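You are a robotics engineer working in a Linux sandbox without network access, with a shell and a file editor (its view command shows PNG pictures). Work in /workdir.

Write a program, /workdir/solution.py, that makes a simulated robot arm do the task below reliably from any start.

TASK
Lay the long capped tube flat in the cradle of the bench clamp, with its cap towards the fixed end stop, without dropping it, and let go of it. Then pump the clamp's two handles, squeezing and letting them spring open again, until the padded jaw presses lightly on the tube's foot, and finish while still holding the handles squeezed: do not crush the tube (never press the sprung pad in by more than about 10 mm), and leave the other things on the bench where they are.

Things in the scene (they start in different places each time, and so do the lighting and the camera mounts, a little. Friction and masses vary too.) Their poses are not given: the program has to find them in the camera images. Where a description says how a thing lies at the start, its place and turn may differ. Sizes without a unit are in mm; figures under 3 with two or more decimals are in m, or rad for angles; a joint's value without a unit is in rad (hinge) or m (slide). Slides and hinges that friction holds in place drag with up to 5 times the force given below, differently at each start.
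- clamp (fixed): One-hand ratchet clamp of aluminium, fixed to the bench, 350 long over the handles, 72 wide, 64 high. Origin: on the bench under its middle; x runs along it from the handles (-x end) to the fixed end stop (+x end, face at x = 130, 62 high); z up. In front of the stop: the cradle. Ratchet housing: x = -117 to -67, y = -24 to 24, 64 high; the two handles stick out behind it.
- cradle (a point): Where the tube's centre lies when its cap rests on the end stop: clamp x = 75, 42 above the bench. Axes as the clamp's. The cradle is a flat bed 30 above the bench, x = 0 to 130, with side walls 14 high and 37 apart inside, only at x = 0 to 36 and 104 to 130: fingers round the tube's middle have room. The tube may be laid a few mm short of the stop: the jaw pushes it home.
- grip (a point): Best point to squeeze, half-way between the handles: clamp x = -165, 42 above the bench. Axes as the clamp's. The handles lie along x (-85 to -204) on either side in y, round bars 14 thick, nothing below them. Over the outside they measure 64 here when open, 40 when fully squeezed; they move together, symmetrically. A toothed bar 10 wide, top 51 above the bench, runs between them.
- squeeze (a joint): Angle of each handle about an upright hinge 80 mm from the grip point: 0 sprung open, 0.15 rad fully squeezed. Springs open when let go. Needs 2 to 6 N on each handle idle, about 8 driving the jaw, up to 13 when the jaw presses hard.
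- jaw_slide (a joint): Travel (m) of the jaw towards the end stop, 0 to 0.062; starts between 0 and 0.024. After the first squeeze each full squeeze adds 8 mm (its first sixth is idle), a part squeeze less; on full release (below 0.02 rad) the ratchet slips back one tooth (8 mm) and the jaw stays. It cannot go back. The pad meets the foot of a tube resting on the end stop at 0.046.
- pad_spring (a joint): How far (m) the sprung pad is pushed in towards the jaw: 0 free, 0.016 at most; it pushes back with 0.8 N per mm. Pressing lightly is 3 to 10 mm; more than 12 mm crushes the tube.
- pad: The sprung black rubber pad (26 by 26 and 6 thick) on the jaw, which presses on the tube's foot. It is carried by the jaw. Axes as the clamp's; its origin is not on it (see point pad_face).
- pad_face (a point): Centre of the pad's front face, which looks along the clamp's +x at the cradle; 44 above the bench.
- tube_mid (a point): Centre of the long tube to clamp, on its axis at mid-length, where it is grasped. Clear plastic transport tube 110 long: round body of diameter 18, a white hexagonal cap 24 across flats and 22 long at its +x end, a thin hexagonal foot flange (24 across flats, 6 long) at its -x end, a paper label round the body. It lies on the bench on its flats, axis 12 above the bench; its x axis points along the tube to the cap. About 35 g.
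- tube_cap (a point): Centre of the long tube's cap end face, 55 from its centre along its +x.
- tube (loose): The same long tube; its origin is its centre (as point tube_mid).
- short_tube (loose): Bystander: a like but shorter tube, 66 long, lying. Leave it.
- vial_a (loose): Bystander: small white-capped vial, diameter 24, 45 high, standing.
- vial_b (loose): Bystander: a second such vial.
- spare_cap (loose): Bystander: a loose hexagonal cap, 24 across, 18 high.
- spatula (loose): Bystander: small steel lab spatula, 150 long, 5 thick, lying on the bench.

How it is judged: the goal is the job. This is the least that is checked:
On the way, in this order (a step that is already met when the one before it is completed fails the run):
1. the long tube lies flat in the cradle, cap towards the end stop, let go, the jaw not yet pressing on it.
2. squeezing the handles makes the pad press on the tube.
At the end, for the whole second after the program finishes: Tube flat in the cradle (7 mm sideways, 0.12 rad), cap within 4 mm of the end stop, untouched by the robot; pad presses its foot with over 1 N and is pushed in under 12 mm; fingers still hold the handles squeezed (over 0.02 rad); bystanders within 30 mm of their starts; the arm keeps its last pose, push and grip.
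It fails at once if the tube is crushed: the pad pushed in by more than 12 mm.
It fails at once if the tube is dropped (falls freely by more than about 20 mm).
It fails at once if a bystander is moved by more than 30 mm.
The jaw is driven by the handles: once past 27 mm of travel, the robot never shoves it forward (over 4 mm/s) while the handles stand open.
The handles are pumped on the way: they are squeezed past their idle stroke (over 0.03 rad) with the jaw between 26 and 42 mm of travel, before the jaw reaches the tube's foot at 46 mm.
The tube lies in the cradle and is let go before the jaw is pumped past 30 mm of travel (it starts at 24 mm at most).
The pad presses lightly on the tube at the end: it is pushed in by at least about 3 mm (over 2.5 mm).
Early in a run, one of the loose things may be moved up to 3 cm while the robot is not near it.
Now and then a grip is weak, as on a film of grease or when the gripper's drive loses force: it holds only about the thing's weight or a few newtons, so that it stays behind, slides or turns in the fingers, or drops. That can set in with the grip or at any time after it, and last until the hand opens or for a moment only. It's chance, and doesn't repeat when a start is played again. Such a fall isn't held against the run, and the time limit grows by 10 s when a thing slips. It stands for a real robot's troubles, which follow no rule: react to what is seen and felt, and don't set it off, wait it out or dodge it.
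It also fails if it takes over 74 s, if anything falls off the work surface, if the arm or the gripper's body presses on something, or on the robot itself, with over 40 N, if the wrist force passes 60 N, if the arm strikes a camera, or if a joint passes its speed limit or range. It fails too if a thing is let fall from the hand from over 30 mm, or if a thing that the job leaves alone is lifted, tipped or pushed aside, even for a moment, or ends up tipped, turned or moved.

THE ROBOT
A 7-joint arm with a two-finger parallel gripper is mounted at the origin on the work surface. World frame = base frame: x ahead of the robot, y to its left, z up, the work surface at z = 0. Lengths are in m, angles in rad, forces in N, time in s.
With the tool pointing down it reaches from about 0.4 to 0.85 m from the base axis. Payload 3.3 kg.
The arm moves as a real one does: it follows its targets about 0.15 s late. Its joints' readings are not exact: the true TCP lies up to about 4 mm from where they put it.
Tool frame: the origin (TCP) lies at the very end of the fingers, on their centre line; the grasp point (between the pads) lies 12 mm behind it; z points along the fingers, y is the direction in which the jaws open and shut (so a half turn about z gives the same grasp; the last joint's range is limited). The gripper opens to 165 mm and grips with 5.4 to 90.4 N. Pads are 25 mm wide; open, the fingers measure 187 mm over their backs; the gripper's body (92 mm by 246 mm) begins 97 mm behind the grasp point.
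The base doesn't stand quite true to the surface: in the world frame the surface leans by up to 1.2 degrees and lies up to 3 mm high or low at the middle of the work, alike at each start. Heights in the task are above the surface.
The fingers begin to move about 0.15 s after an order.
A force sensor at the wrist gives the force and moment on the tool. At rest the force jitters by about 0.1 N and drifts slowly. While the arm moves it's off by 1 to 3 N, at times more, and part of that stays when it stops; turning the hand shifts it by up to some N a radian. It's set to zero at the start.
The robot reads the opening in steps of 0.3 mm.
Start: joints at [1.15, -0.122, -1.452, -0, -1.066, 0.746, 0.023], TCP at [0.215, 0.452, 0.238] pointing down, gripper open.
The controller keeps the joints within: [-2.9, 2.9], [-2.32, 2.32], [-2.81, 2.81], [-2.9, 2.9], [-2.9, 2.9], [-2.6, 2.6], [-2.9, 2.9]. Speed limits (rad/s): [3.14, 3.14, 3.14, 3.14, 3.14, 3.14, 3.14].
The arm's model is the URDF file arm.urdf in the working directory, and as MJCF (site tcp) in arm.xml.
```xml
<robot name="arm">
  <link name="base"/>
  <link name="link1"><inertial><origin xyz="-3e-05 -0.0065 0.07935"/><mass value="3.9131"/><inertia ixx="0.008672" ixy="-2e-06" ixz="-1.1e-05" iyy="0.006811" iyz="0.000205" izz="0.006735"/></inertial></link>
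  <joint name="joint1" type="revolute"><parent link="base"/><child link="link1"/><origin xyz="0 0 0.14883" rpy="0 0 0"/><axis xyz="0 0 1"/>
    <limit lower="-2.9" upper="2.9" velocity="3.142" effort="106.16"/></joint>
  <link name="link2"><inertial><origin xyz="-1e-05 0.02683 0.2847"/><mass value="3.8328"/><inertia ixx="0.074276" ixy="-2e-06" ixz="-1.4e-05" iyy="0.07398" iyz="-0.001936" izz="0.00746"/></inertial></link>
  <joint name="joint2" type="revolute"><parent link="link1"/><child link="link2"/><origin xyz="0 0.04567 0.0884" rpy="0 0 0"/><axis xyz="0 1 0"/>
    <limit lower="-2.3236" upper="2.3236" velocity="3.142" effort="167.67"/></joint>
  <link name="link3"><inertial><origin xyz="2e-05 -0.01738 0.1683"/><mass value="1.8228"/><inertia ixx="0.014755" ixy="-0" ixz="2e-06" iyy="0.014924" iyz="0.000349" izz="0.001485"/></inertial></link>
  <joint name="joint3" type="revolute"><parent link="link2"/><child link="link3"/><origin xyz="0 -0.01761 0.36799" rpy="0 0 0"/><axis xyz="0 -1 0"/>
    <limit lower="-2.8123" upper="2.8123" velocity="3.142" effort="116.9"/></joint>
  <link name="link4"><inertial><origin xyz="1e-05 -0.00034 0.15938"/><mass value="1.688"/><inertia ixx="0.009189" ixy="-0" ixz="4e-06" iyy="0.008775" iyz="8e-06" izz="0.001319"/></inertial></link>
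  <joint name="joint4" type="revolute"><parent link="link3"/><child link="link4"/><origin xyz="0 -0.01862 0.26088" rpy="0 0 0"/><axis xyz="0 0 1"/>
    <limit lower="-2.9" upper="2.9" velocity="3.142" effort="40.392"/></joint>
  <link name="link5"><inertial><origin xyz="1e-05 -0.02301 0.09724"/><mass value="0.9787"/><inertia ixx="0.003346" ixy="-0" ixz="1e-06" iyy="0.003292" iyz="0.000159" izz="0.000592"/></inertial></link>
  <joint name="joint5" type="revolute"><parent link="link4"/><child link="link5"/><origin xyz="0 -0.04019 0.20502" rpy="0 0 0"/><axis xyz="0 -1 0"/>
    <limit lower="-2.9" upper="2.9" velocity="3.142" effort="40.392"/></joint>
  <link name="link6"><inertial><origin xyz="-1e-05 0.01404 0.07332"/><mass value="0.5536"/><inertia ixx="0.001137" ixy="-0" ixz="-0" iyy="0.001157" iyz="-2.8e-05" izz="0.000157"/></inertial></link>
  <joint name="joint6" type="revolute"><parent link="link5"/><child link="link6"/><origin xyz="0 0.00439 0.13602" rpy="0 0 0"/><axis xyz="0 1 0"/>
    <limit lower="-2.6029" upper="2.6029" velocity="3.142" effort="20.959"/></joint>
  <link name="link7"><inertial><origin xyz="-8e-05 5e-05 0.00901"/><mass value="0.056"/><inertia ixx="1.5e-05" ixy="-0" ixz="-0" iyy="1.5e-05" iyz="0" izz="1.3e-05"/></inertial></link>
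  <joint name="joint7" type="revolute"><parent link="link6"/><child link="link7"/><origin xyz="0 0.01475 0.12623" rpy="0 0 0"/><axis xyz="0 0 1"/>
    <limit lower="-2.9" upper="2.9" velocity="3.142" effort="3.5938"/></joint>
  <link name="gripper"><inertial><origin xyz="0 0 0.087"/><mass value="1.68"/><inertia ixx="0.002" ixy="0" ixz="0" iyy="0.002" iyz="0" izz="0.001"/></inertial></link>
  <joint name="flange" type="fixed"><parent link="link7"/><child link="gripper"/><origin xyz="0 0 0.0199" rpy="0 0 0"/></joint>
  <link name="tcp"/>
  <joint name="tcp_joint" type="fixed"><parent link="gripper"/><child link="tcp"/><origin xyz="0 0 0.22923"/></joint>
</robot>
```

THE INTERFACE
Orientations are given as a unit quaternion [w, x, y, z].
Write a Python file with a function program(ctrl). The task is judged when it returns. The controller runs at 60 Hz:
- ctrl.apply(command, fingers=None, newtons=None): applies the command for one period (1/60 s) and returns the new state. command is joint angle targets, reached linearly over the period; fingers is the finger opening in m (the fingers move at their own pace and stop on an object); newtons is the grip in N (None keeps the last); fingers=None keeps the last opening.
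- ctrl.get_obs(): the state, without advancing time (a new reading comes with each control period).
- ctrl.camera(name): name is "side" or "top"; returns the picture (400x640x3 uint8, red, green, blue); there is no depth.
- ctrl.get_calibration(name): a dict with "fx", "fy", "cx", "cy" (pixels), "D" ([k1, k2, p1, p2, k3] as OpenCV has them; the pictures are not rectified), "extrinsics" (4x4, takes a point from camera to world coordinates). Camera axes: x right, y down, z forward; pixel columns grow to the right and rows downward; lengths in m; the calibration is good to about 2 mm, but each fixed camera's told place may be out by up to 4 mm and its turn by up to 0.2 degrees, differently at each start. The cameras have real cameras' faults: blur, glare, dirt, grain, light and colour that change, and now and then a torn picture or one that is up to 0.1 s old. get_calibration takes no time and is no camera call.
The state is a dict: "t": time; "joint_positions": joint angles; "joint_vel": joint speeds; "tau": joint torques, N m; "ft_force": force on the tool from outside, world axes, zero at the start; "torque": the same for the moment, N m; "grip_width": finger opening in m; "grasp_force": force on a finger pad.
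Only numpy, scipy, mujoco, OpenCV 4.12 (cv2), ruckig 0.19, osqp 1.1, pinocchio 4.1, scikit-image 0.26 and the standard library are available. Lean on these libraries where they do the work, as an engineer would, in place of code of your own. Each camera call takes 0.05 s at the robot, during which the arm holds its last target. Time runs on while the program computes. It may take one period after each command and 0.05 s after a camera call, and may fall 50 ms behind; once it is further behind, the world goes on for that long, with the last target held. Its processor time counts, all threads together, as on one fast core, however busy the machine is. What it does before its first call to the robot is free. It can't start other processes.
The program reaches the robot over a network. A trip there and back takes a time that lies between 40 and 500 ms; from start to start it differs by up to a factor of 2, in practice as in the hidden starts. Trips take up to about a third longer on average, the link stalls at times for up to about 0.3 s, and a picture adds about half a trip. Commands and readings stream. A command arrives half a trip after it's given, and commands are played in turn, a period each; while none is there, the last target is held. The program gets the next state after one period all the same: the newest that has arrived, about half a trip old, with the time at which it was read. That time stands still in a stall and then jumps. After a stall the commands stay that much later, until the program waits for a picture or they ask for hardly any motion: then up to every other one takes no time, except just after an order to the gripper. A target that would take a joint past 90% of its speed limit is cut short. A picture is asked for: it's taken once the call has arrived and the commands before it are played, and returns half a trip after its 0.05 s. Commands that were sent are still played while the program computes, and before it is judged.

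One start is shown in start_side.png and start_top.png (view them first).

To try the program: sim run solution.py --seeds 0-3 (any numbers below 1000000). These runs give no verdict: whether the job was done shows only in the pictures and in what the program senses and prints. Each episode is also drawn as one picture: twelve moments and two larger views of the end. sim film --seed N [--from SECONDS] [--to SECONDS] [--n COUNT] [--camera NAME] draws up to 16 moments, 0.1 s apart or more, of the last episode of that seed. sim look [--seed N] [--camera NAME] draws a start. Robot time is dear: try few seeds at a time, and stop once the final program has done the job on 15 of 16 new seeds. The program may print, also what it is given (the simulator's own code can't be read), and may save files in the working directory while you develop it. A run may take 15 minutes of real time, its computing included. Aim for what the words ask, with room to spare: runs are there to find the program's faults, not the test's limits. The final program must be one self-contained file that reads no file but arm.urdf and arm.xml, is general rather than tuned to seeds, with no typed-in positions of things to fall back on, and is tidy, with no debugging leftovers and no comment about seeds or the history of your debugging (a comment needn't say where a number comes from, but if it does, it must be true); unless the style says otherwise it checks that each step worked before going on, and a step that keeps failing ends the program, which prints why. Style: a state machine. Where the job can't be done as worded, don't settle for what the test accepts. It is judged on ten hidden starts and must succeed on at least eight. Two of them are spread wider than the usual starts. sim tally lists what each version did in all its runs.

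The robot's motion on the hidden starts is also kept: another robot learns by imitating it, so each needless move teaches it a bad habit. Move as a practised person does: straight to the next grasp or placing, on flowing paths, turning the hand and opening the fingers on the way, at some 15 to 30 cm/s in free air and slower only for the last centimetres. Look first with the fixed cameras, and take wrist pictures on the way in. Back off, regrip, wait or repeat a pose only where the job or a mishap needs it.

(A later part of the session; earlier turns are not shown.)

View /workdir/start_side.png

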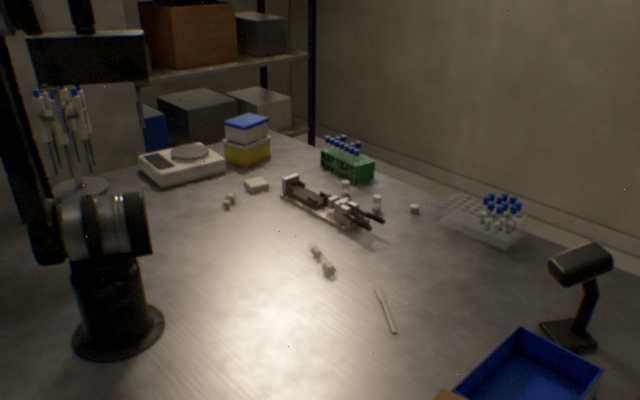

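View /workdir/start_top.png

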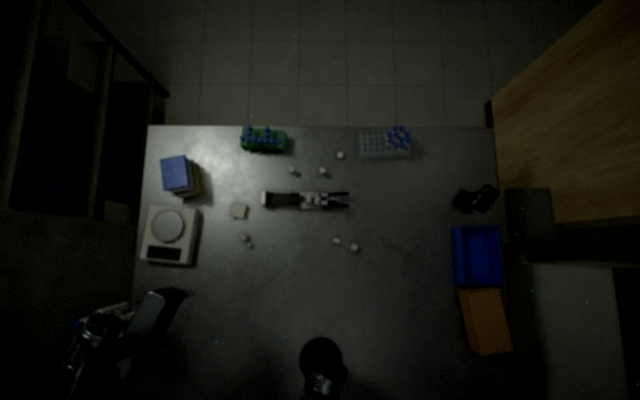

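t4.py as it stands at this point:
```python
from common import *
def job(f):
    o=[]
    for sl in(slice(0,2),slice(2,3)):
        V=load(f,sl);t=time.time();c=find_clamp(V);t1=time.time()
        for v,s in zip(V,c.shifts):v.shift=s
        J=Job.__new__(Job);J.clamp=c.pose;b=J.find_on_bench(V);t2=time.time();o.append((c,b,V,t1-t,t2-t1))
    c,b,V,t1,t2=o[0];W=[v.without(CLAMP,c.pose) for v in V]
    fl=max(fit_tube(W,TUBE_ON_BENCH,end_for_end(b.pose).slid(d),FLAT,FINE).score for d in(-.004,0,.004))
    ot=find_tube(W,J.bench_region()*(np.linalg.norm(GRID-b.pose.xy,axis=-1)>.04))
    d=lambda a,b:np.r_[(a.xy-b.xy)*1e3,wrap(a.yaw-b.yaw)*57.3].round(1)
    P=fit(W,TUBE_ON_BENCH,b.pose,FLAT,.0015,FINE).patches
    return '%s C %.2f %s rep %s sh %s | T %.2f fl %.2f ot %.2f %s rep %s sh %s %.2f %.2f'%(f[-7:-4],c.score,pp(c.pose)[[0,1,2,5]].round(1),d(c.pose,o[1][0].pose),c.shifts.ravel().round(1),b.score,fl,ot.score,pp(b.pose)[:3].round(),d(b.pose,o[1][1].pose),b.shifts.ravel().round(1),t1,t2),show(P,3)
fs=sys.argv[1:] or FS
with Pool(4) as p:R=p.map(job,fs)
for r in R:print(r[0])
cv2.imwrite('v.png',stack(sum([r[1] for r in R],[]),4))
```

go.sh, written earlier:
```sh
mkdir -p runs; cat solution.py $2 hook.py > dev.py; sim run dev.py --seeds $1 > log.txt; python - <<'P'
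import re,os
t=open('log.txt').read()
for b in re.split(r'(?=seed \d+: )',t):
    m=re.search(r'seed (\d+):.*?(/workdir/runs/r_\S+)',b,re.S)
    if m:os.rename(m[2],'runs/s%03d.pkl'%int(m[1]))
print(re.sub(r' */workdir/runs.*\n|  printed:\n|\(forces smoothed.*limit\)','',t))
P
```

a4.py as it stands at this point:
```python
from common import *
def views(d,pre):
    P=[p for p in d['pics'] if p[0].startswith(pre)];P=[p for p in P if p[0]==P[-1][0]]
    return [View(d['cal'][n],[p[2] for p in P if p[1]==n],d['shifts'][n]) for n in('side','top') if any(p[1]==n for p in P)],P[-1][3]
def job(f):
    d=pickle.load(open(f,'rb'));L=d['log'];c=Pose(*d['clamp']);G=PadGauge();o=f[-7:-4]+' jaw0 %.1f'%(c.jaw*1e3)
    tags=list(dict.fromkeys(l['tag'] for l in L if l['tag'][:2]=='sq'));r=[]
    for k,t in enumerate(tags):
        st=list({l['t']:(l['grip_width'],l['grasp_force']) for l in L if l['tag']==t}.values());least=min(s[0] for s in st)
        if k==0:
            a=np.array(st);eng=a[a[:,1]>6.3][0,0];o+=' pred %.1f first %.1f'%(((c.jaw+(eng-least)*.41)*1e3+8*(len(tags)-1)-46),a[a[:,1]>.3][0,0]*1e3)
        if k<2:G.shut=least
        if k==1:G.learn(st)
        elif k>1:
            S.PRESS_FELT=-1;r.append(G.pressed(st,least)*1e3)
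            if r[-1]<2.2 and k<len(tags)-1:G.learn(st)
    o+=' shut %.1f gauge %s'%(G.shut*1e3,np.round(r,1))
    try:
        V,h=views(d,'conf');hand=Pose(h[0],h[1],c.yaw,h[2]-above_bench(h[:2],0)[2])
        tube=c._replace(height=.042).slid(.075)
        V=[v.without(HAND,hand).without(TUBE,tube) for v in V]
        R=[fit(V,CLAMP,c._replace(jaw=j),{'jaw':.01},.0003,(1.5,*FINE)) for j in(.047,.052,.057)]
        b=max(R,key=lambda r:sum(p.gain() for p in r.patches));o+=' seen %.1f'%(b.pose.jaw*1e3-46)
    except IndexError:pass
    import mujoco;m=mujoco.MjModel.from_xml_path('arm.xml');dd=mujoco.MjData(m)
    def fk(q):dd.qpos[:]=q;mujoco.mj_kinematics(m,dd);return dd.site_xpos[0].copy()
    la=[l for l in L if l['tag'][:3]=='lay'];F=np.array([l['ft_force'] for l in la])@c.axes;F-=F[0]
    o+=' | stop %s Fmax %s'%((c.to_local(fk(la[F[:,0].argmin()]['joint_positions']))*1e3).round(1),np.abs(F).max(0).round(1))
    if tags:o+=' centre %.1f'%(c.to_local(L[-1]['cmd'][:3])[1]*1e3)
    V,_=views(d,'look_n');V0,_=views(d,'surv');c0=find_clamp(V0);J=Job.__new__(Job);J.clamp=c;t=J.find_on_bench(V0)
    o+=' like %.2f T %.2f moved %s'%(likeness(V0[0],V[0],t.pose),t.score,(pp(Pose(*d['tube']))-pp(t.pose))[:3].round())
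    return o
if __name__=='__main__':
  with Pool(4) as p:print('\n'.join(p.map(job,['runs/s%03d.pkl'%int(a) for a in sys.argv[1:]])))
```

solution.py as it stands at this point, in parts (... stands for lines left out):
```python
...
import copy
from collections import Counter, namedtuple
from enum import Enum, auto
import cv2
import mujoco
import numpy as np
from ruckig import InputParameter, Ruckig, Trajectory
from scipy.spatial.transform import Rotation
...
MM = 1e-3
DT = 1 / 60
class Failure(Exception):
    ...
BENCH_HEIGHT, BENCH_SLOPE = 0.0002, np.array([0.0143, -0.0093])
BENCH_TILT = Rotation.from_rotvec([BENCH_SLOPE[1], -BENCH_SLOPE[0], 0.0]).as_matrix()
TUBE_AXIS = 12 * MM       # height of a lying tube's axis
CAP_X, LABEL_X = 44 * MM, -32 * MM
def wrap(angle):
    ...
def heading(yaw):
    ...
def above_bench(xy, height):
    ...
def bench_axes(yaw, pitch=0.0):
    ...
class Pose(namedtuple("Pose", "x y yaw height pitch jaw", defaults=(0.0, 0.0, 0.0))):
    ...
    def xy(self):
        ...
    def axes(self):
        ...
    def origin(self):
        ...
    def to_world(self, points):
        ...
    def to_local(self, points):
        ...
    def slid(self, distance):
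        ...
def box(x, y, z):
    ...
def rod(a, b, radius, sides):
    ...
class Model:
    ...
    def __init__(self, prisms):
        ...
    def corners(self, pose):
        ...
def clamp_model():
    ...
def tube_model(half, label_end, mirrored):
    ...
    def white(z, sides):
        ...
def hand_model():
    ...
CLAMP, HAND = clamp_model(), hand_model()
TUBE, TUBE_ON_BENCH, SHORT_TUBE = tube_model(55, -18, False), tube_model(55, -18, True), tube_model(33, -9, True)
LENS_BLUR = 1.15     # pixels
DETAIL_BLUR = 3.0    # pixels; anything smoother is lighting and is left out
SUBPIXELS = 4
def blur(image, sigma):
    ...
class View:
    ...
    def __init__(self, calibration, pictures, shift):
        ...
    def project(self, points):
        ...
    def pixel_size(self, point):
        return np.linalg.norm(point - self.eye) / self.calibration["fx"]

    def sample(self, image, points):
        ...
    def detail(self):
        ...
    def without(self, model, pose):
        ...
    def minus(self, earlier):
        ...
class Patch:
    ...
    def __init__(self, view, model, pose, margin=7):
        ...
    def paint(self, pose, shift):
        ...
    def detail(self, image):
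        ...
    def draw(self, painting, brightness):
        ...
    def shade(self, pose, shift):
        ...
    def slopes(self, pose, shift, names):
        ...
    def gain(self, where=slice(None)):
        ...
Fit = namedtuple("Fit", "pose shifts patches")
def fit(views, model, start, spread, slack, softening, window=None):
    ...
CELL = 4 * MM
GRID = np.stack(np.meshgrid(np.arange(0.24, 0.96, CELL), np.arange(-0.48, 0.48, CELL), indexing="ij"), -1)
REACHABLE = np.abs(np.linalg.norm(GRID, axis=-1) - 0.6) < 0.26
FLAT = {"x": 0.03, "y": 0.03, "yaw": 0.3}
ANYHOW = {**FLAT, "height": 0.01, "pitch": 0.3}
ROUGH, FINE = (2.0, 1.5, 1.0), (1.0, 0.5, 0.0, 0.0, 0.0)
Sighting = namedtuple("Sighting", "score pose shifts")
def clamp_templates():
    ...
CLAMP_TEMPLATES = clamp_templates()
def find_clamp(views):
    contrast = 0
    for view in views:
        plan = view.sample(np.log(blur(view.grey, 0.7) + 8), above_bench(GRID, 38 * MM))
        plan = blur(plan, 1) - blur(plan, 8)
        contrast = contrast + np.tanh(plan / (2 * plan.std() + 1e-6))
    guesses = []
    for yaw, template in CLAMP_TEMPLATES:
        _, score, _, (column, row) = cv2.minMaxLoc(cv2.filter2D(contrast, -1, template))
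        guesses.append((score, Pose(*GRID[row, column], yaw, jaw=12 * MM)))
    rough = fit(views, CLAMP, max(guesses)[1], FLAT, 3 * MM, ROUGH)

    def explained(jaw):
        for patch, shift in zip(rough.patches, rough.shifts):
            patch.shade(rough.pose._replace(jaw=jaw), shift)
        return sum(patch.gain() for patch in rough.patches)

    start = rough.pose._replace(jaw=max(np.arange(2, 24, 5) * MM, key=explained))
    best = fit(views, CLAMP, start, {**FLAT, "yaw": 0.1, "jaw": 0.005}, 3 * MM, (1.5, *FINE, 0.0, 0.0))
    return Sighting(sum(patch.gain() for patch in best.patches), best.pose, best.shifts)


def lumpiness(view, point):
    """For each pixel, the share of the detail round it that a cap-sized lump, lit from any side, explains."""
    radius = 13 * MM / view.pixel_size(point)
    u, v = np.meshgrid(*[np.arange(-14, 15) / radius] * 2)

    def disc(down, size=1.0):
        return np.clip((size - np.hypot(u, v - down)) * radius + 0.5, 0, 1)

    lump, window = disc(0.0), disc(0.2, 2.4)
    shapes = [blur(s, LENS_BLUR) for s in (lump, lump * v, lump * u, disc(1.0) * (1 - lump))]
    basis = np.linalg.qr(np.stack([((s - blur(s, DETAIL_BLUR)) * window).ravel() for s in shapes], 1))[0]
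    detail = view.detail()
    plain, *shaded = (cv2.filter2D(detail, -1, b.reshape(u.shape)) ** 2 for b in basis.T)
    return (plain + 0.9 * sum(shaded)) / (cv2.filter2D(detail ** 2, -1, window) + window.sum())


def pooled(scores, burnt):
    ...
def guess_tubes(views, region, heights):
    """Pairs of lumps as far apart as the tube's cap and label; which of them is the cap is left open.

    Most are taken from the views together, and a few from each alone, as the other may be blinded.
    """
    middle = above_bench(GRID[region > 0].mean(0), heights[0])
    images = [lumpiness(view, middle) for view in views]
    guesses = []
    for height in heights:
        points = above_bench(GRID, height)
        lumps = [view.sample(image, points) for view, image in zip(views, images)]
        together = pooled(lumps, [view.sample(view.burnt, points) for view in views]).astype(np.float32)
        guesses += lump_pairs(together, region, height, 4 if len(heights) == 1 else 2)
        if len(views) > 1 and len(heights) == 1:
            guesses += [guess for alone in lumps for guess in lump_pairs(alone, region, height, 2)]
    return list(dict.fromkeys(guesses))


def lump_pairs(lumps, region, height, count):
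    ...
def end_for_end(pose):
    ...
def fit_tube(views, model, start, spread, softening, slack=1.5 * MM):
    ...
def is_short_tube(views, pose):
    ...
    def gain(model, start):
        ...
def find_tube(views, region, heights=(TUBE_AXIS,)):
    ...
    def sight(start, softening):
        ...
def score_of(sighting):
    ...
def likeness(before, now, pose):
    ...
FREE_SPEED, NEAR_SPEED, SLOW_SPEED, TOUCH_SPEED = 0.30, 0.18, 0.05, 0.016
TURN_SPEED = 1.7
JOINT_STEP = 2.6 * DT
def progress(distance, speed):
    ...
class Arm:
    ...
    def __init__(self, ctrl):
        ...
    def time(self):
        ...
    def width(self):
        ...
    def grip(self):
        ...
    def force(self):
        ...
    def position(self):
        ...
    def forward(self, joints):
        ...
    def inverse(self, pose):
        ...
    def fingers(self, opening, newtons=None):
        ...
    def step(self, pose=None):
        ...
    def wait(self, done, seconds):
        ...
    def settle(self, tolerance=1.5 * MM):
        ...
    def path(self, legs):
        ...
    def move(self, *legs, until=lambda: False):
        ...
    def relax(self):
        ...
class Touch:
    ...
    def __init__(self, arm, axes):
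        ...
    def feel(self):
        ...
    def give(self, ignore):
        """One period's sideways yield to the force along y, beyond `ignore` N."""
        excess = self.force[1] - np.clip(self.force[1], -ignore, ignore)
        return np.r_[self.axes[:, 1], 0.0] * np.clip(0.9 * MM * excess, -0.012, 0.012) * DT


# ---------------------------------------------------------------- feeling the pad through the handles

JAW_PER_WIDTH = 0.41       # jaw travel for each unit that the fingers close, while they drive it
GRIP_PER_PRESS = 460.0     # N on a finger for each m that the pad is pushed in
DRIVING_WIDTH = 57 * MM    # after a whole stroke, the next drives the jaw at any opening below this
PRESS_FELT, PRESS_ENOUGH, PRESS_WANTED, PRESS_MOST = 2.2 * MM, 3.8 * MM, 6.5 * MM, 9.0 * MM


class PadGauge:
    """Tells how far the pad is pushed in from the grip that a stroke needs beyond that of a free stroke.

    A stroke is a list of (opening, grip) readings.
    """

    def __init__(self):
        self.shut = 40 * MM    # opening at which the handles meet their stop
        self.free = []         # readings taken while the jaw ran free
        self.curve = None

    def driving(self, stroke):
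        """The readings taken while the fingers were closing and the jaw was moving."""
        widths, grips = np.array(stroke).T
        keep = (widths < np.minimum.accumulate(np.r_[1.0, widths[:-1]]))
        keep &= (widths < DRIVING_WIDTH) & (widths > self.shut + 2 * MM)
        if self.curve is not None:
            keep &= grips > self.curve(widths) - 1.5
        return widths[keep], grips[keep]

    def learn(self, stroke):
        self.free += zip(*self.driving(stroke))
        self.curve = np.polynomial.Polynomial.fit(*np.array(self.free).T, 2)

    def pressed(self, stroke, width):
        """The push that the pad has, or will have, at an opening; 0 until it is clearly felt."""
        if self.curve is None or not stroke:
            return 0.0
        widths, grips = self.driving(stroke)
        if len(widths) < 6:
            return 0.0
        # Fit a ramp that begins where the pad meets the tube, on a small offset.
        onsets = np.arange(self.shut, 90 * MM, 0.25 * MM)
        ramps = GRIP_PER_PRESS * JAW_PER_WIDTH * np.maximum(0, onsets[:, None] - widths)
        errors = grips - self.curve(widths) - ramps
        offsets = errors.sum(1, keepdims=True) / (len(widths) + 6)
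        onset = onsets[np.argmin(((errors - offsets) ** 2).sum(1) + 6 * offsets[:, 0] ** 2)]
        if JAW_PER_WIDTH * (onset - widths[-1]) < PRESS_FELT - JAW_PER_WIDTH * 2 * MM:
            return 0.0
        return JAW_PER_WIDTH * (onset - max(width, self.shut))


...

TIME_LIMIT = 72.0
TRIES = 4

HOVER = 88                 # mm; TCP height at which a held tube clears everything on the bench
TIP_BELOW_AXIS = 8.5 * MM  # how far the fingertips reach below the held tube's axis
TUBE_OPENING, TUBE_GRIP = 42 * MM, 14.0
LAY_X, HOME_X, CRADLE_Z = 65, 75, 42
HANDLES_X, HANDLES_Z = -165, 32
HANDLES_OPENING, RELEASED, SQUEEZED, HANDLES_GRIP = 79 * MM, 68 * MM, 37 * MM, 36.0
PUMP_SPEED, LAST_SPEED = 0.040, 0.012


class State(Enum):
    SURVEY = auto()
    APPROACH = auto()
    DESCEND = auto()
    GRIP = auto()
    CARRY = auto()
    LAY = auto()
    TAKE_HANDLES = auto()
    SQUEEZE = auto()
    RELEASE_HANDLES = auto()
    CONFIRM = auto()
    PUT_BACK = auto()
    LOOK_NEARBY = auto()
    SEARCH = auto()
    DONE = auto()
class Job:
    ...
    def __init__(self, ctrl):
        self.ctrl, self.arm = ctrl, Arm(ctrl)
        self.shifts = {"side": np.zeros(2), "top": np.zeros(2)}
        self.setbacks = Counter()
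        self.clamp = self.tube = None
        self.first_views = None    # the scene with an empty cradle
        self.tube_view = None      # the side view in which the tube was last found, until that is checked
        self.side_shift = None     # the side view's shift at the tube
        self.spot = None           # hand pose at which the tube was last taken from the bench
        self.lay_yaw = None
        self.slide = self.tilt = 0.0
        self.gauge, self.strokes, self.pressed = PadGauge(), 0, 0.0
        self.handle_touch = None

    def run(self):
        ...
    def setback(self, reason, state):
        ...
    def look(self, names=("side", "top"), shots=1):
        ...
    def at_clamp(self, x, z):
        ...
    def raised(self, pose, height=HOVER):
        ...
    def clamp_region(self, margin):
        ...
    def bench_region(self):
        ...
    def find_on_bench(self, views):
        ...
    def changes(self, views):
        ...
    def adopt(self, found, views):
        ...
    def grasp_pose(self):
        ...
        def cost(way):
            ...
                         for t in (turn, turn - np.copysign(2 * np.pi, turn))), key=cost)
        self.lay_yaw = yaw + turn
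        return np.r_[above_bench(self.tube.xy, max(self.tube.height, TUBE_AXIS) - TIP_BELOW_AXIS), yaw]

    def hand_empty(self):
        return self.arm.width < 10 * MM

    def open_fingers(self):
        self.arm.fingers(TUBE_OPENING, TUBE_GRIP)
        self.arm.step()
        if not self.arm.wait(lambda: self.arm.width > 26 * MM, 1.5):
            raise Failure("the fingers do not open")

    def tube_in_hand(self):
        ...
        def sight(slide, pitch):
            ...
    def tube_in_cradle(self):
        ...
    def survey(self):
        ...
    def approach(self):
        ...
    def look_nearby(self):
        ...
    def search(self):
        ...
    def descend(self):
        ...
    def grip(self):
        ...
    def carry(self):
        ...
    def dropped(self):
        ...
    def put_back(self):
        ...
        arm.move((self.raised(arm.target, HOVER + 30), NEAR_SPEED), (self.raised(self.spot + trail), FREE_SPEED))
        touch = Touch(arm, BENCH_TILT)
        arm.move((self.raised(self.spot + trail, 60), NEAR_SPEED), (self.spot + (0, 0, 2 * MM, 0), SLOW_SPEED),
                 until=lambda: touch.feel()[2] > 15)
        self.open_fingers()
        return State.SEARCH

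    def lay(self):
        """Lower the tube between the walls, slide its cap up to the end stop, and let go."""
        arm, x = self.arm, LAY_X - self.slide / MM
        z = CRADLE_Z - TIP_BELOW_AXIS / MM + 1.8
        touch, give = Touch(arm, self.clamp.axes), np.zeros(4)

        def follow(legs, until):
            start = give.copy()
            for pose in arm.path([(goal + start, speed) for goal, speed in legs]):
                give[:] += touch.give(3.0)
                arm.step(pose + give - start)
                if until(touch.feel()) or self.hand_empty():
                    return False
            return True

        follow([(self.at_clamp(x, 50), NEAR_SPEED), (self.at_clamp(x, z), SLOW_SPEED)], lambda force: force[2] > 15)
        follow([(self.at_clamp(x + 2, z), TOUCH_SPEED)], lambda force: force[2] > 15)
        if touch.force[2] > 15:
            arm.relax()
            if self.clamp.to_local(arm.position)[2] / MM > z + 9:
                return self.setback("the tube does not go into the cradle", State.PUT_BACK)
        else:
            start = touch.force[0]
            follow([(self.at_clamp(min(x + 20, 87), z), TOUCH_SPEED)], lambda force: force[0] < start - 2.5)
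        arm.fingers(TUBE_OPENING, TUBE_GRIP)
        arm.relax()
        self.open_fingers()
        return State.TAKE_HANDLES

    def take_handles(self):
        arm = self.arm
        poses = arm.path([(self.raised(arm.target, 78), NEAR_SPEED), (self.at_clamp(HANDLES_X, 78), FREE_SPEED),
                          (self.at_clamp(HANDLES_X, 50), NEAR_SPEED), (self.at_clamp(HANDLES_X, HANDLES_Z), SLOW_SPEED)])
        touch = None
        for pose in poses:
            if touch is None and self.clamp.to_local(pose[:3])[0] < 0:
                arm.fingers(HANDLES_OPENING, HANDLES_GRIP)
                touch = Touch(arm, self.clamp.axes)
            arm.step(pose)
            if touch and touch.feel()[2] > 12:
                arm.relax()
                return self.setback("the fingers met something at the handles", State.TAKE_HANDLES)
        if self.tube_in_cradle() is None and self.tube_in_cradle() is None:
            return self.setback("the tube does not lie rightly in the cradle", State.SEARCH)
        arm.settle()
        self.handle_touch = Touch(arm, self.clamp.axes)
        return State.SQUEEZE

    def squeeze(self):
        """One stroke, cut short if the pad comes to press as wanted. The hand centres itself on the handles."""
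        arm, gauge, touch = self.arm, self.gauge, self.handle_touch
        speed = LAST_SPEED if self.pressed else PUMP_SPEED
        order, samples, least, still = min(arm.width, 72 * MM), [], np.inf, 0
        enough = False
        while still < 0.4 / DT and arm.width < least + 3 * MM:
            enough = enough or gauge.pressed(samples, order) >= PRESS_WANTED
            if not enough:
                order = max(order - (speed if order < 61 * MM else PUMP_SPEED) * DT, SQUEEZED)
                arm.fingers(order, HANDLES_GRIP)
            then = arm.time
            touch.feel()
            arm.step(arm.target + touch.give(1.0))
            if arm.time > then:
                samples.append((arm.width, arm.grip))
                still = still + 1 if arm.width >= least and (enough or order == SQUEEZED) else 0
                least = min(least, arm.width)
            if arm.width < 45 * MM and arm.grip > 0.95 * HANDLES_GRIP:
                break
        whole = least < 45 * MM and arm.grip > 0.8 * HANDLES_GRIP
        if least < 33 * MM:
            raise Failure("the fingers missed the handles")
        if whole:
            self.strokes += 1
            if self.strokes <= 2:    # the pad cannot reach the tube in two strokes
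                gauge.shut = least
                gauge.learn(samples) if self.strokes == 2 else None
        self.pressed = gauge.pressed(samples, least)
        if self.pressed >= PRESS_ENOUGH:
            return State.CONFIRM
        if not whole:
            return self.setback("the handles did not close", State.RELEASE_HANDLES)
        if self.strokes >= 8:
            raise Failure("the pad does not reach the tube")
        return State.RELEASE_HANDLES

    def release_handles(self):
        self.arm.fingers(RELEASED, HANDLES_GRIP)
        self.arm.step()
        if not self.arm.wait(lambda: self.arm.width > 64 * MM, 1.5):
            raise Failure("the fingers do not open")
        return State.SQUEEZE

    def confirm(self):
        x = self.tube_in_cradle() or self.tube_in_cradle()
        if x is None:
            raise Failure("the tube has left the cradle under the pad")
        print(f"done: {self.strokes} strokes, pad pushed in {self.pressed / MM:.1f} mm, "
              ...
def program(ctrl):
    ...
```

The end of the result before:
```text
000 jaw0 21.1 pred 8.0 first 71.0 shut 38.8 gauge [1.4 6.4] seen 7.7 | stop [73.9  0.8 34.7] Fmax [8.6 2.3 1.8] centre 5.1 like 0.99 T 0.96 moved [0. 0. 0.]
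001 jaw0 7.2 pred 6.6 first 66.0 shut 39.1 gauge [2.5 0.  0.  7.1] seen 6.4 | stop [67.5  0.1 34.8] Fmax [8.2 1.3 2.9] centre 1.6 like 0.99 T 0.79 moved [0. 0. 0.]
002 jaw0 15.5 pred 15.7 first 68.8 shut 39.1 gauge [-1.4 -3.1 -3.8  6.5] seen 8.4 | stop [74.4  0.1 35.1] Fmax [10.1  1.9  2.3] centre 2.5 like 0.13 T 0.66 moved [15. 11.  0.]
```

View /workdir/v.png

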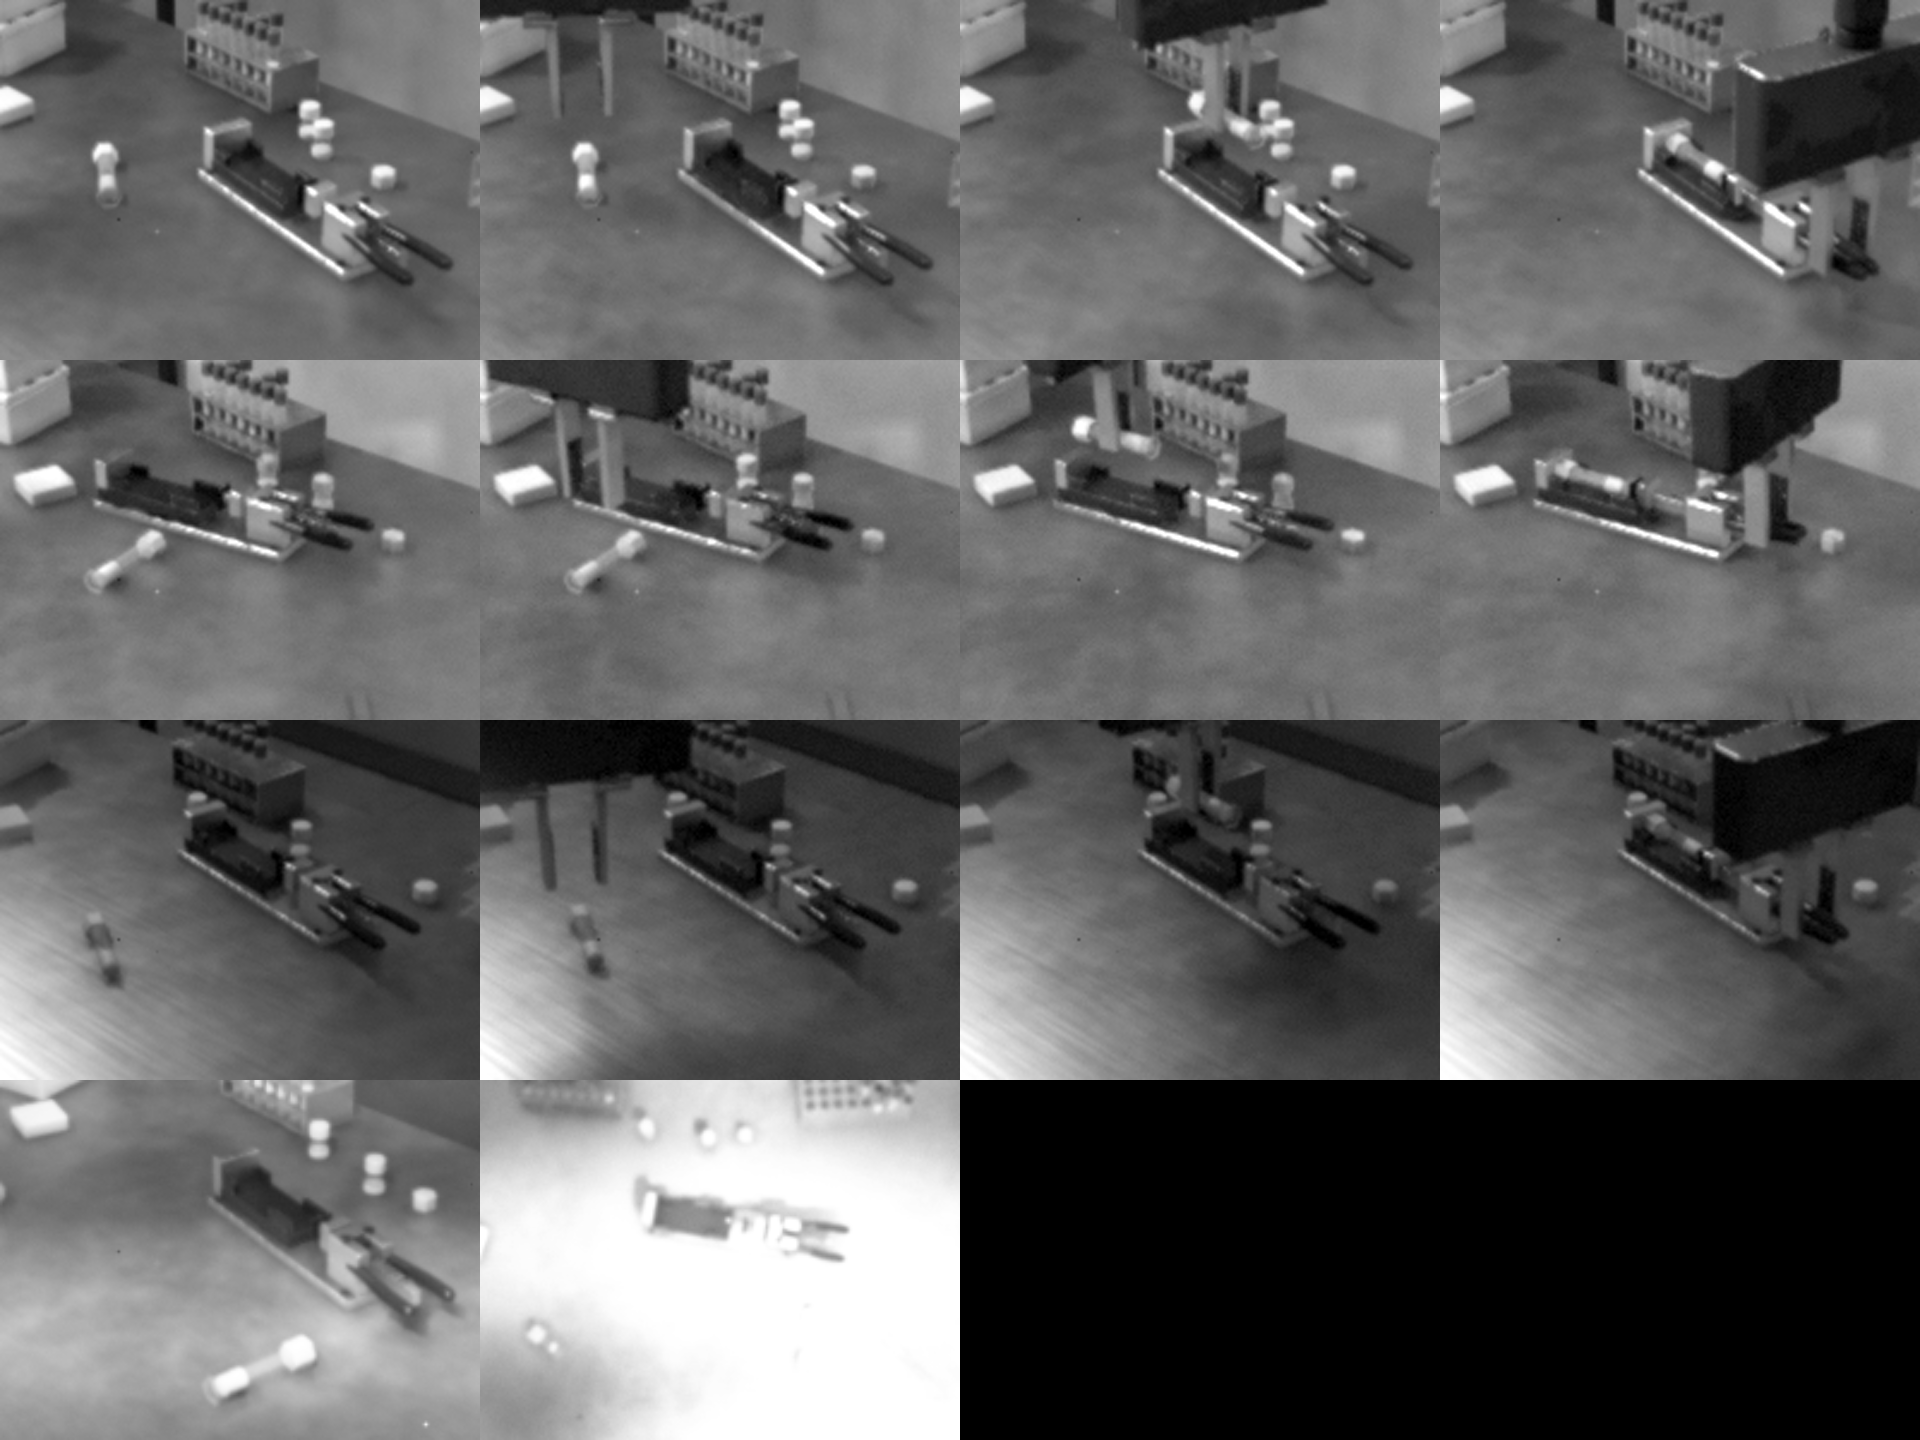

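```bash
cd /workdir; cat > ed.py <<'E'
s=open('solution.py').read()
def rep(a,b):
    global s
    assert s.count(a)==1,(s.count(a),a);s=s.replace(a,b)
def between(a,b,new):
    global s
    i=s.index(a);j=s.index(b,i);s=s[:i]+new+s[j:]
def save():open('solution.py','w').write(s)
E
python - <<'E'
from ed import *
between("def lumpiness","    u, v = np.meshgrid",'''def lumpiness(view, radius):
    """For each pixel, the share of the detail round it that a lump of this radius, lit from any side, explains."""
''')
between("    middle = above_bench(GRID[region","    guesses = []",'''    def lump_maps(view):
        radii = 13 * MM / view.pixel_size(above_bench(GRID, heights[0]))
        small, large = np.percentile(radii[region > 0], (15, 90))
        images, share = [lumpiness(view, r) for r in (small, large)], ((radii - small) / (large - small)).clip(0, 1)
        maps = [[view.sample(image, above_bench(GRID, height)) for image in images] for height in heights]
        return [(a + share * (b - a)).astype(np.float32) for a, b in maps]

''')
between("    for height in heights:\n        points","        together",'''    for height, *lumps in zip(heights, *map(lump_maps, views)):
        points = above_bench(GRID, height)
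''')
rep("np.linalg.norm(point - self.eye) /","np.linalg.norm(point - self.eye, axis=-1) /")
between("JAW_PER_WIDTH =","    def pressed",'''JAW_PER_WIDTH = 0.41       # jaw travel for each unit that the fingers close, while they drive it
GRIP_PER_PRESS = 460.0     # N on a finger for each m that the pad is pushed in
GRIP_PER_WIDTH = 160.0     # N on a finger for each m that the handles' springs are closed
DRIVING_WIDTH = 57 * MM    # the jaw is not driven at wider openings than this
PRESS_FELT, PRESS_ENOUGH, PRESS_WANTED, PRESS_MOST = 1.8 * MM, 4.3 * MM, 6.5 * MM, 10.5 * MM


class PadGauge:
    """Tells how far the pad is pushed in from the grip that a stroke needs beyond that of a free stroke.

    A stroke is a list of (opening, grip) readings.
    """

    def __init__(self):
        self.shut = 39 * MM    # opening at which the handles are pressed against their stop
        self.curve = None      # grip against opening while the jaw runs free

    def driving(self, stroke):
        """The readings taken while the fingers were closing and the jaw was moving."""
        widths, grips = np.reshape(stroke, (-1, 2)).T
        keep = widths < np.minimum.accumulate(np.r_[np.inf, widths])[:-1]
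        keep &= (widths < DRIVING_WIDTH) & (widths > self.shut + 2.5 * MM)
        if self.curve is not None:
            keep &= grips > self.curve(widths) - 1.5
        return widths[keep], grips[keep]

    def learn(self, strokes):
        """Take the free-running curve from whole strokes. The first may have idled for part of its way."""
        self.curve = None
        widths, grips = np.hstack([self.driving(stroke) for stroke in strokes[1:]])
        if len(widths) < 4:
            raise Failure("too few readings of a stroke to feel the pad by")
        self.curve = np.polynomial.Polynomial([np.median(grips + GRIP_PER_WIDTH * widths), -GRIP_PER_WIDTH])
        self.curve = np.polynomial.Polynomial.fit(*np.hstack([self.driving(stroke) for stroke in strokes]), 2)

    def felt_to_the_end(self, stroke):
        """False if the link or the grip failed over the end of a stroke, where the pad may have met the tube."""
        return np.sum(self.driving(stroke)[0] < self.shut + 8 * MM) >= 5

''')
rep("if self.curve is None or not stroke:","if self.curve is None:")
rep("len(widths) < 6:","len(widths) < 4:")
rep("< PRESS_FELT - JAW_PER_WIDTH * 2 * MM","< PRESS_FELT")
rep("PUMP_SPEED, LAST_SPEED = 0.040, 0.012","IDLE_SPEED, PUMP_SPEED, CAREFUL_SPEED = 0.05, 0.030, 0.009")
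rep("        self.gauge, self.strokes, self.pressed = PadGauge(), 0, 0.0\n        self.handle_touch = None\n",
"""        self.gauge, self.handle_touch = PadGauge(), None
        self.free_strokes = []     # whole strokes in which the pad met nothing
        self.strokes, self.pressed = 0, 0.0
        self.careful = False       # whether the pad may already touch the tube
""")
between("    def squeeze","    def release_handles",'''    def squeeze(self):
        """One stroke, cut short if the pad would press too hard. The hand centres itself on the handles."""
        arm, gauge, touch = self.arm, self.gauge, self.handle_touch
        order, stroke, least, still, enough = min(arm.width, 73 * MM), [], np.inf, 0, False
        while still < 0.4 / DT and arm.width < least + 3 * MM and not self.handles_shut():
            pressed = gauge.pressed(stroke, order)
            enough = enough or pressed >= (PRESS_WANTED if self.careful else PRESS_MOST)
            if not enough:
                slowly = self.careful and (pressed or len(gauge.driving(stroke)[0]) < 8)
                speed = IDLE_SPEED if order > 61 * MM else CAREFUL_SPEED if slowly else PUMP_SPEED
                order = max(order - speed * DT, min(order, arm.width - 13 * MM), SQUEEZED)
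                arm.fingers(order, HANDLES_GRIP)
            then = arm.time
            touch.feel()
            arm.step(arm.target + touch.give(5.0 if self.strokes else 1.0))
            if arm.time > then:
                stroke.append((arm.width, arm.grip))
                still = still + 1 if arm.width >= least and order < 56 * MM + 5 * MM * enough else 0
                least = min(least, arm.width)
        self.strokes += 1
        return self.judge_stroke(stroke, least)

    def judge_stroke(self, stroke, least):
        gauge, whole = self.gauge, self.handles_shut()
        if least < 37.5 * MM and not whole and self.arm.grip < 3:
            raise Failure("the fingers missed the handles")
        if whole and gauge.curve is None:
            gauge.shut = least
        self.pressed = gauge.pressed(stroke, least)
        holding = self.arm.width < least + 3 * MM and self.arm.grip > 3
        if self.pressed >= PRESS_ENOUGH and holding:
            return State.CONFIRM
        if self.strokes >= 11:
            raise Failure("the pad does not come to press on the tube")
        self.careful = gauge.curve is not None and (self.pressed > 0 or not gauge.felt_to_the_end(stroke))
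        if not whole:
            return self.setback("the handles did not close", State.RELEASE_HANDLES)
        if not self.careful:    # the pad cannot reach the tube in the first two strokes
            self.free_strokes.append(stroke)
            if len(self.free_strokes) >= 2:
                gauge.learn(self.free_strokes)
        return State.RELEASE_HANDLES

''')
rep('''    def open_fingers(self):''','''    def handles_shut(self):
        return self.arm.width < 43 * MM and self.arm.grip > 0.95 * HANDLES_GRIP

    def open_fingers(self):''')
rep("LAY_X, HOME_X, CRADLE_Z = 65,","LAY_X, HOME_X, CRADLE_Z = 62,")
between("    def lay(self)","    def take_handles",'''    def lay(self):
        """Lower the tube between the walls, slide its cap up to the end stop, and let go."""
        arm, x = self.arm, LAY_X - self.slide / MM
        z = CRADLE_Z - TIP_BELOW_AXIS / MM + 1.8
        touch, give, free = Touch(arm, self.clamp.axes), 0.0, 0.0
        for pose in arm.path([(self.at_clamp(x, 50), NEAR_SPEED), (self.at_clamp(x, z), SLOW_SPEED),
                              (self.at_clamp(min(x + 26, 88), z), TOUCH_SPEED)]):
            give = give + touch.give(3.0)
            arm.step(pose + give)
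            along, _, up = touch.feel()
            height = self.clamp.to_local(arm.position)[2] / MM - z
            if height > 8:
                free += 0.2 * (along - free)
            if up > 15 or (height < 3 and along < free - 2.5) or self.hand_empty():
                break
        if height > 9 and not self.hand_empty():
            arm.relax()
            return self.setback("the tube does not go into the cradle", State.PUT_BACK)
        arm.fingers(TUBE_OPENING, TUBE_GRIP)
        arm.relax()
        self.open_fingers()
        return State.TAKE_HANDLES

''')
save()
s=open('a4.py').read()
s=s.replace("r=[]\n","r=[];FR=[]\n").replace("if k==1:G.learn(st)","if k<2:FR.append(st)\n        if k==1:G.learn(FR)").replace("k<len(tags)-1:G.learn(st)","k<len(tags)-1:FR.append(st);G.learn(FR)")
open('a4.py','w').write(s)
E
python t4.py | cut -c1-4,85- | sed 's/sh.*//' | paste - -; bash go.sh 3-10 | grep -v drawn;  python a4.py 3 4 5 6 7 8 9 10
```

```text
s00  T 0.95 fl 0.70 ot 0.23 [553. 159.  52.] rep [ 0.2 -0.1 -0. ] 	s01 9 fl 0.55 ot 0.37 [522. 120.   8.] rep [-0.1  0.1 -0. ] 
s02  T 0.66 fl 0.43 ot 0.42 [475.  65.  59.] rep [-0.3  0.4 -0. ] 	s03  T 0.81 fl 0.72 ot 0.40 [493. -38. 221.] rep [0.1 0.3 0. ] 
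s04  T 0.92 fl 0.65 ot 0.30 [500.  17.  97.] rep [-0.1 -0.5  0.1] 	s05 0.83 fl 0.50 ot 0.19 [425.  90. 326.] rep [0.3 0.4 0. ] 
s06  T 0.50 fl 0.46 ot 0.13 [537.  33.  33.] rep [0.  0.6 0. ] 	s07 0.72 fl 0.55 ot 0.29 [ 506. -160.  122.] rep [-0.1 -0.1 -0.2] 
s08  T 0.84 fl 0.47 ot 0.22 [492. 107. 265.] rep [-0.2 -0.1 -0. ] 	s09 0.60 fl 0.25 ot 0.31 [487. 170. 264.] rep [-0.1 -0.4  0. ] 
s10 4] | T 0.76 fl 0.45 ot 0.29 [464. 152. 191.] rep [ 0.1 -0.   0.1] 	s11  T 0.74 fl 0.33 ot 0.24 [ 423. -155.  351.] rep [ 0.7  0.6 -0. ] 
s12  T 0.85 fl 0.56 ot 0.33 [530. 130. 164.] rep [ 0.1  0.  -0.1] 	s13  T 0.44 fl 0.32 ot 0.32 [495.  45. 207.] rep [ 0.1 -0.   0.2] 
s14  T 0.93 fl 0.55 ot 0.36 [517. 127.  11.] rep [-0.1 -0.2 -0. ] 	s15 0.75 fl 0.44 ot 0.26 [540. 144. 224.] rep [-0.1 -0.2 -0.1] 
s16 2] | T 1.05 fl 0.65 ot 0.27 [518. 213. 103.] rep [0.3 0.2 0. ] 	s17  T 0.77 fl 0.48 ot 0.27 [471.  33. 336.] rep [0.1 0.1 0. ] 
s18  T 0.72 fl 0.51 ot 0.25 [494. 114. -10.] rep [ 0.  0. -0.] 	s19 0.97 fl 0.67 ot 0.25 [534. 176.  56.] rep [ 0. -0. -0.] 
s20  T 0.85 fl 0.51 ot 0.26 [ 437. -109.  211.] rep [ 0.2  0.4 -0. ] 	s21 0.72 fl 0.45 ot 0.30 [489. -36. 309.] rep [ 0.1  0.2 -0. ] 
s22  T 0.43 fl 0.30 ot 0.19 [469. 139. 245.] rep [ 0.2 -0.1 -0.4] 	s23 0.71 fl 0.45 ot 0.21 [449.  35.  97.] rep [ 0.  -0.1 -0.1] 
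seed 3: ran (27.51 s, 0.87 s of it while the program computed)
  peaks : {'wrist_N': 9.47, 'joint_speed': 0.59}
    3.8 s: the tube has moved
    done: 6 strokes, pad pushed in 6.0 mm, cap 2.4 mm from the stop
    survey@0.0 approa@0.0 look_n@3.8 descen@3.8 grip@5.6 carry@6.0 [[0. 0.]] lay@8.7 take_h@10.9 [72.901] squeez@13.5 (0.0) releas@14.9 squeez@15.3 (0.0) releas@16.9 squeez@17.5 (0.0) releas@19.1 squeez@19.6 (0.0) releas@21.2 squeez@21.8 (0.0) releas@23.4 squeez@24.0 (6.0) confir@25.5 [72.571]
seed 4: ran (19.28 s, 0.99 s of it while the program computed)
  peaks : {'wrist_N': 10.96, 'joint_speed': 0.32}
    done: 3 strokes, pad pushed in 9.7 mm, cap 3.3 mm from the stop
    survey@0.0 approa@0.0 look_n@4.0 descen@4.0 grip@5.6 carry@6.0 [[0. 0.]] lay@7.8 take_h@10.1 [71.79] squeez@12.7 (0.0) releas@14.1 squeez@14.5 (0.0) releas@15.6 squeez@16.1 (9.7) confir@17.5 [71.72]
seed 5: ran (27.38 s, 0.99 s of it while the program computed)
  peaks : {'wrist_N': 10.38, 'joint_speed': 0.53}
    15.0 s: the handles did not close
    done: 8 strokes, pad pushed in 5.9 mm, cap 2.6 mm from the stop
    survey@0.0 approa@0.0 look_n@3.9 descen@3.9 grip@5.4 carry@5.8 [[0. 0.]] lay@8.4 take_h@10.4 [72.325] squeez@13.1 (0.0) releas@14.5 squeez@14.9 (0.0) releas@15.0 squeez@15.1 (0.0) releas@16.3 squeez@16.9 (0.0) releas@18.2 squeez@18.7 (0.0) releas@20.0 squeez@20.5 (0.0) releas@21.9 squeez@22.4 (0.0) releas@23.7 squeez@24.2 (5.9) confir@25.5 [72.428]
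seed 6: ran (21.94 s, 1.4 s of it while the program computed)
  peaks : {'wrist_N': 8.65, 'joint_speed': 0.39}
    done: 4 strokes, pad pushed in 6.2 mm, cap -2.9 mm from the stop
    survey@0.0 approa@0.0 look_n@4.4 descen@4.4 grip@5.8 carry@6.2 [[0. 0.]] lay@8.3 take_h@10.1 [76.106] squeez@12.8 (0.0) releas@14.2 squeez@14.8 (0.0) releas@16.2 squeez@16.7 (0.0) releas@18.1 squeez@18.6 (6.2) confir@20.0 [77.927]
seed 7: ran (24.84 s, 1.14 s of it while the program computed)
  peaks : {'wrist_N': 7.22, 'joint_speed': 0.38}
    15.8 s: the handles did not close
    16.1 s: the handles did not close
    16.4 s: the handles did not close
    stopped the handles did not close, 4 times
    survey@0.0 approa@0.0 look_n@4.5 descen@4.5 grip@5.9 carry@6.3 [[0. 0.]] lay@8.9 take_h@11.1 [74.09] squeez@13.8 (0.0) releas@15.2 squeez@15.6 (0.0) releas@15.8 squeez@15.8 (0.0) releas@16.1 squeez@16.1 (0.0) releas@16.4 squeez@16.8 (0.0) releas@18.0 squeez@18.4 (0.0) releas@19.6 squeez@20.1 (0.0) releas@21.2 squeez@21.7 (0.0) releas@22.8 squeez@23.3
seed 8: ran (20.41 s, 1.06 s of it while the program computed)
  peaks : {'wrist_N': 9.05, 'joint_speed': 0.53}
    3.5 s: the tube has moved
    15.9 s: the handles did not close
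    16.3 s: the handles did not close
    16.6 s: the handles did not close
    stopped the handles did not close, 4 times
    survey@0.0 approa@0.0 look_n@3.5 descen@3.5 grip@5.5 carry@5.9 [[0. 0.]] lay@8.9 take_h@11.2 [73.268] squeez@13.9 (0.0) releas@15.3 squeez@15.8 (0.0) releas@15.9 squeez@15.9 (0.0) releas@16.3 squeez@16.3 (0.0) releas@16.6 squeez@17.0 (0.0) releas@18.3 squeez@18.8
seed 9: ran (27.22 s, 1.54 s of it while the program computed)
  peaks : {'wrist_N': 10.13, 'joint_speed': 0.48}
    3.9 s: the tube has moved
    6.7 s: the tube slipped from the fingers
    done: 5 strokes, pad pushed in 6.4 mm, cap 2.2 mm from the stop
    survey@0.0 approa@0.0 look_n@3.9 descen@3.9 grip@5.8 carry@6.2 approa@6.7 look_n@7.3 descen@7.3 grip@8.8 carry@9.2 [[0. 0.]] lay@12.3 take_h@13.9 [73.08] squeez@16.6 (0.0) releas@18.0 squeez@18.5 (0.0) releas@19.8 squeez@20.3 (0.0) releas@21.6 squeez@22.1 (0.0) releas@23.4 squeez@24.0 (6.4) confir@25.3 [72.802]
seed 10: ran (23.41 s, 1.18 s of it while the program computed)
  peaks : {'wrist_N': 10.31, 'joint_speed': 0.44}
    done: 5 strokes, pad pushed in 5.5 mm, cap 2.4 mm from the stop
    survey@0.0 approa@0.0 look_n@3.9 descen@3.9 grip@5.7 carry@6.1 [[0. 0.]] lay@8.7 take_h@10.7 [72.775] squeez@13.5 (0.0) releas@15.0 squeez@15.5 (0.0) releas@16.6 squeez@17.1 (0.0) releas@18.3 squeez@18.7 (0.0) releas@19.9 squeez@20.4 (5.5) confir@21.6 [72.588]
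8 run

multiprocessing.pool.RemoteTraceback: 
"""
Traceback (most recent call last):
  File "/workdir/a4.py", line 14, in job
    if k==1:G.learn(FR)
            ~~~~~~~^^^^
  File "/workdir/solution.py", line 676, in learn
    raise Failure("too few readings of a stroke to feel the pad by")
solution.Failure: too few readings of a stroke to feel the pad by
"""

The above exception was the direct cause of the following exception:

Traceback (most recent call last):
  File "/workdir/a4.py", line 35, in <module>
    with Pool(4) as p:print('\n'.join(p.map(job,['runs/s%03d.pkl'%int(a) for a in sys.argv[1:]])))
                                      ~~~~~^^^^^^^^^^^^^^^^^^^^^^^^^^^^^^^^^^^^^^^^^^^^^^^^^^^^^
solution.Failure: too few readings of a stroke to feel the pad by
```

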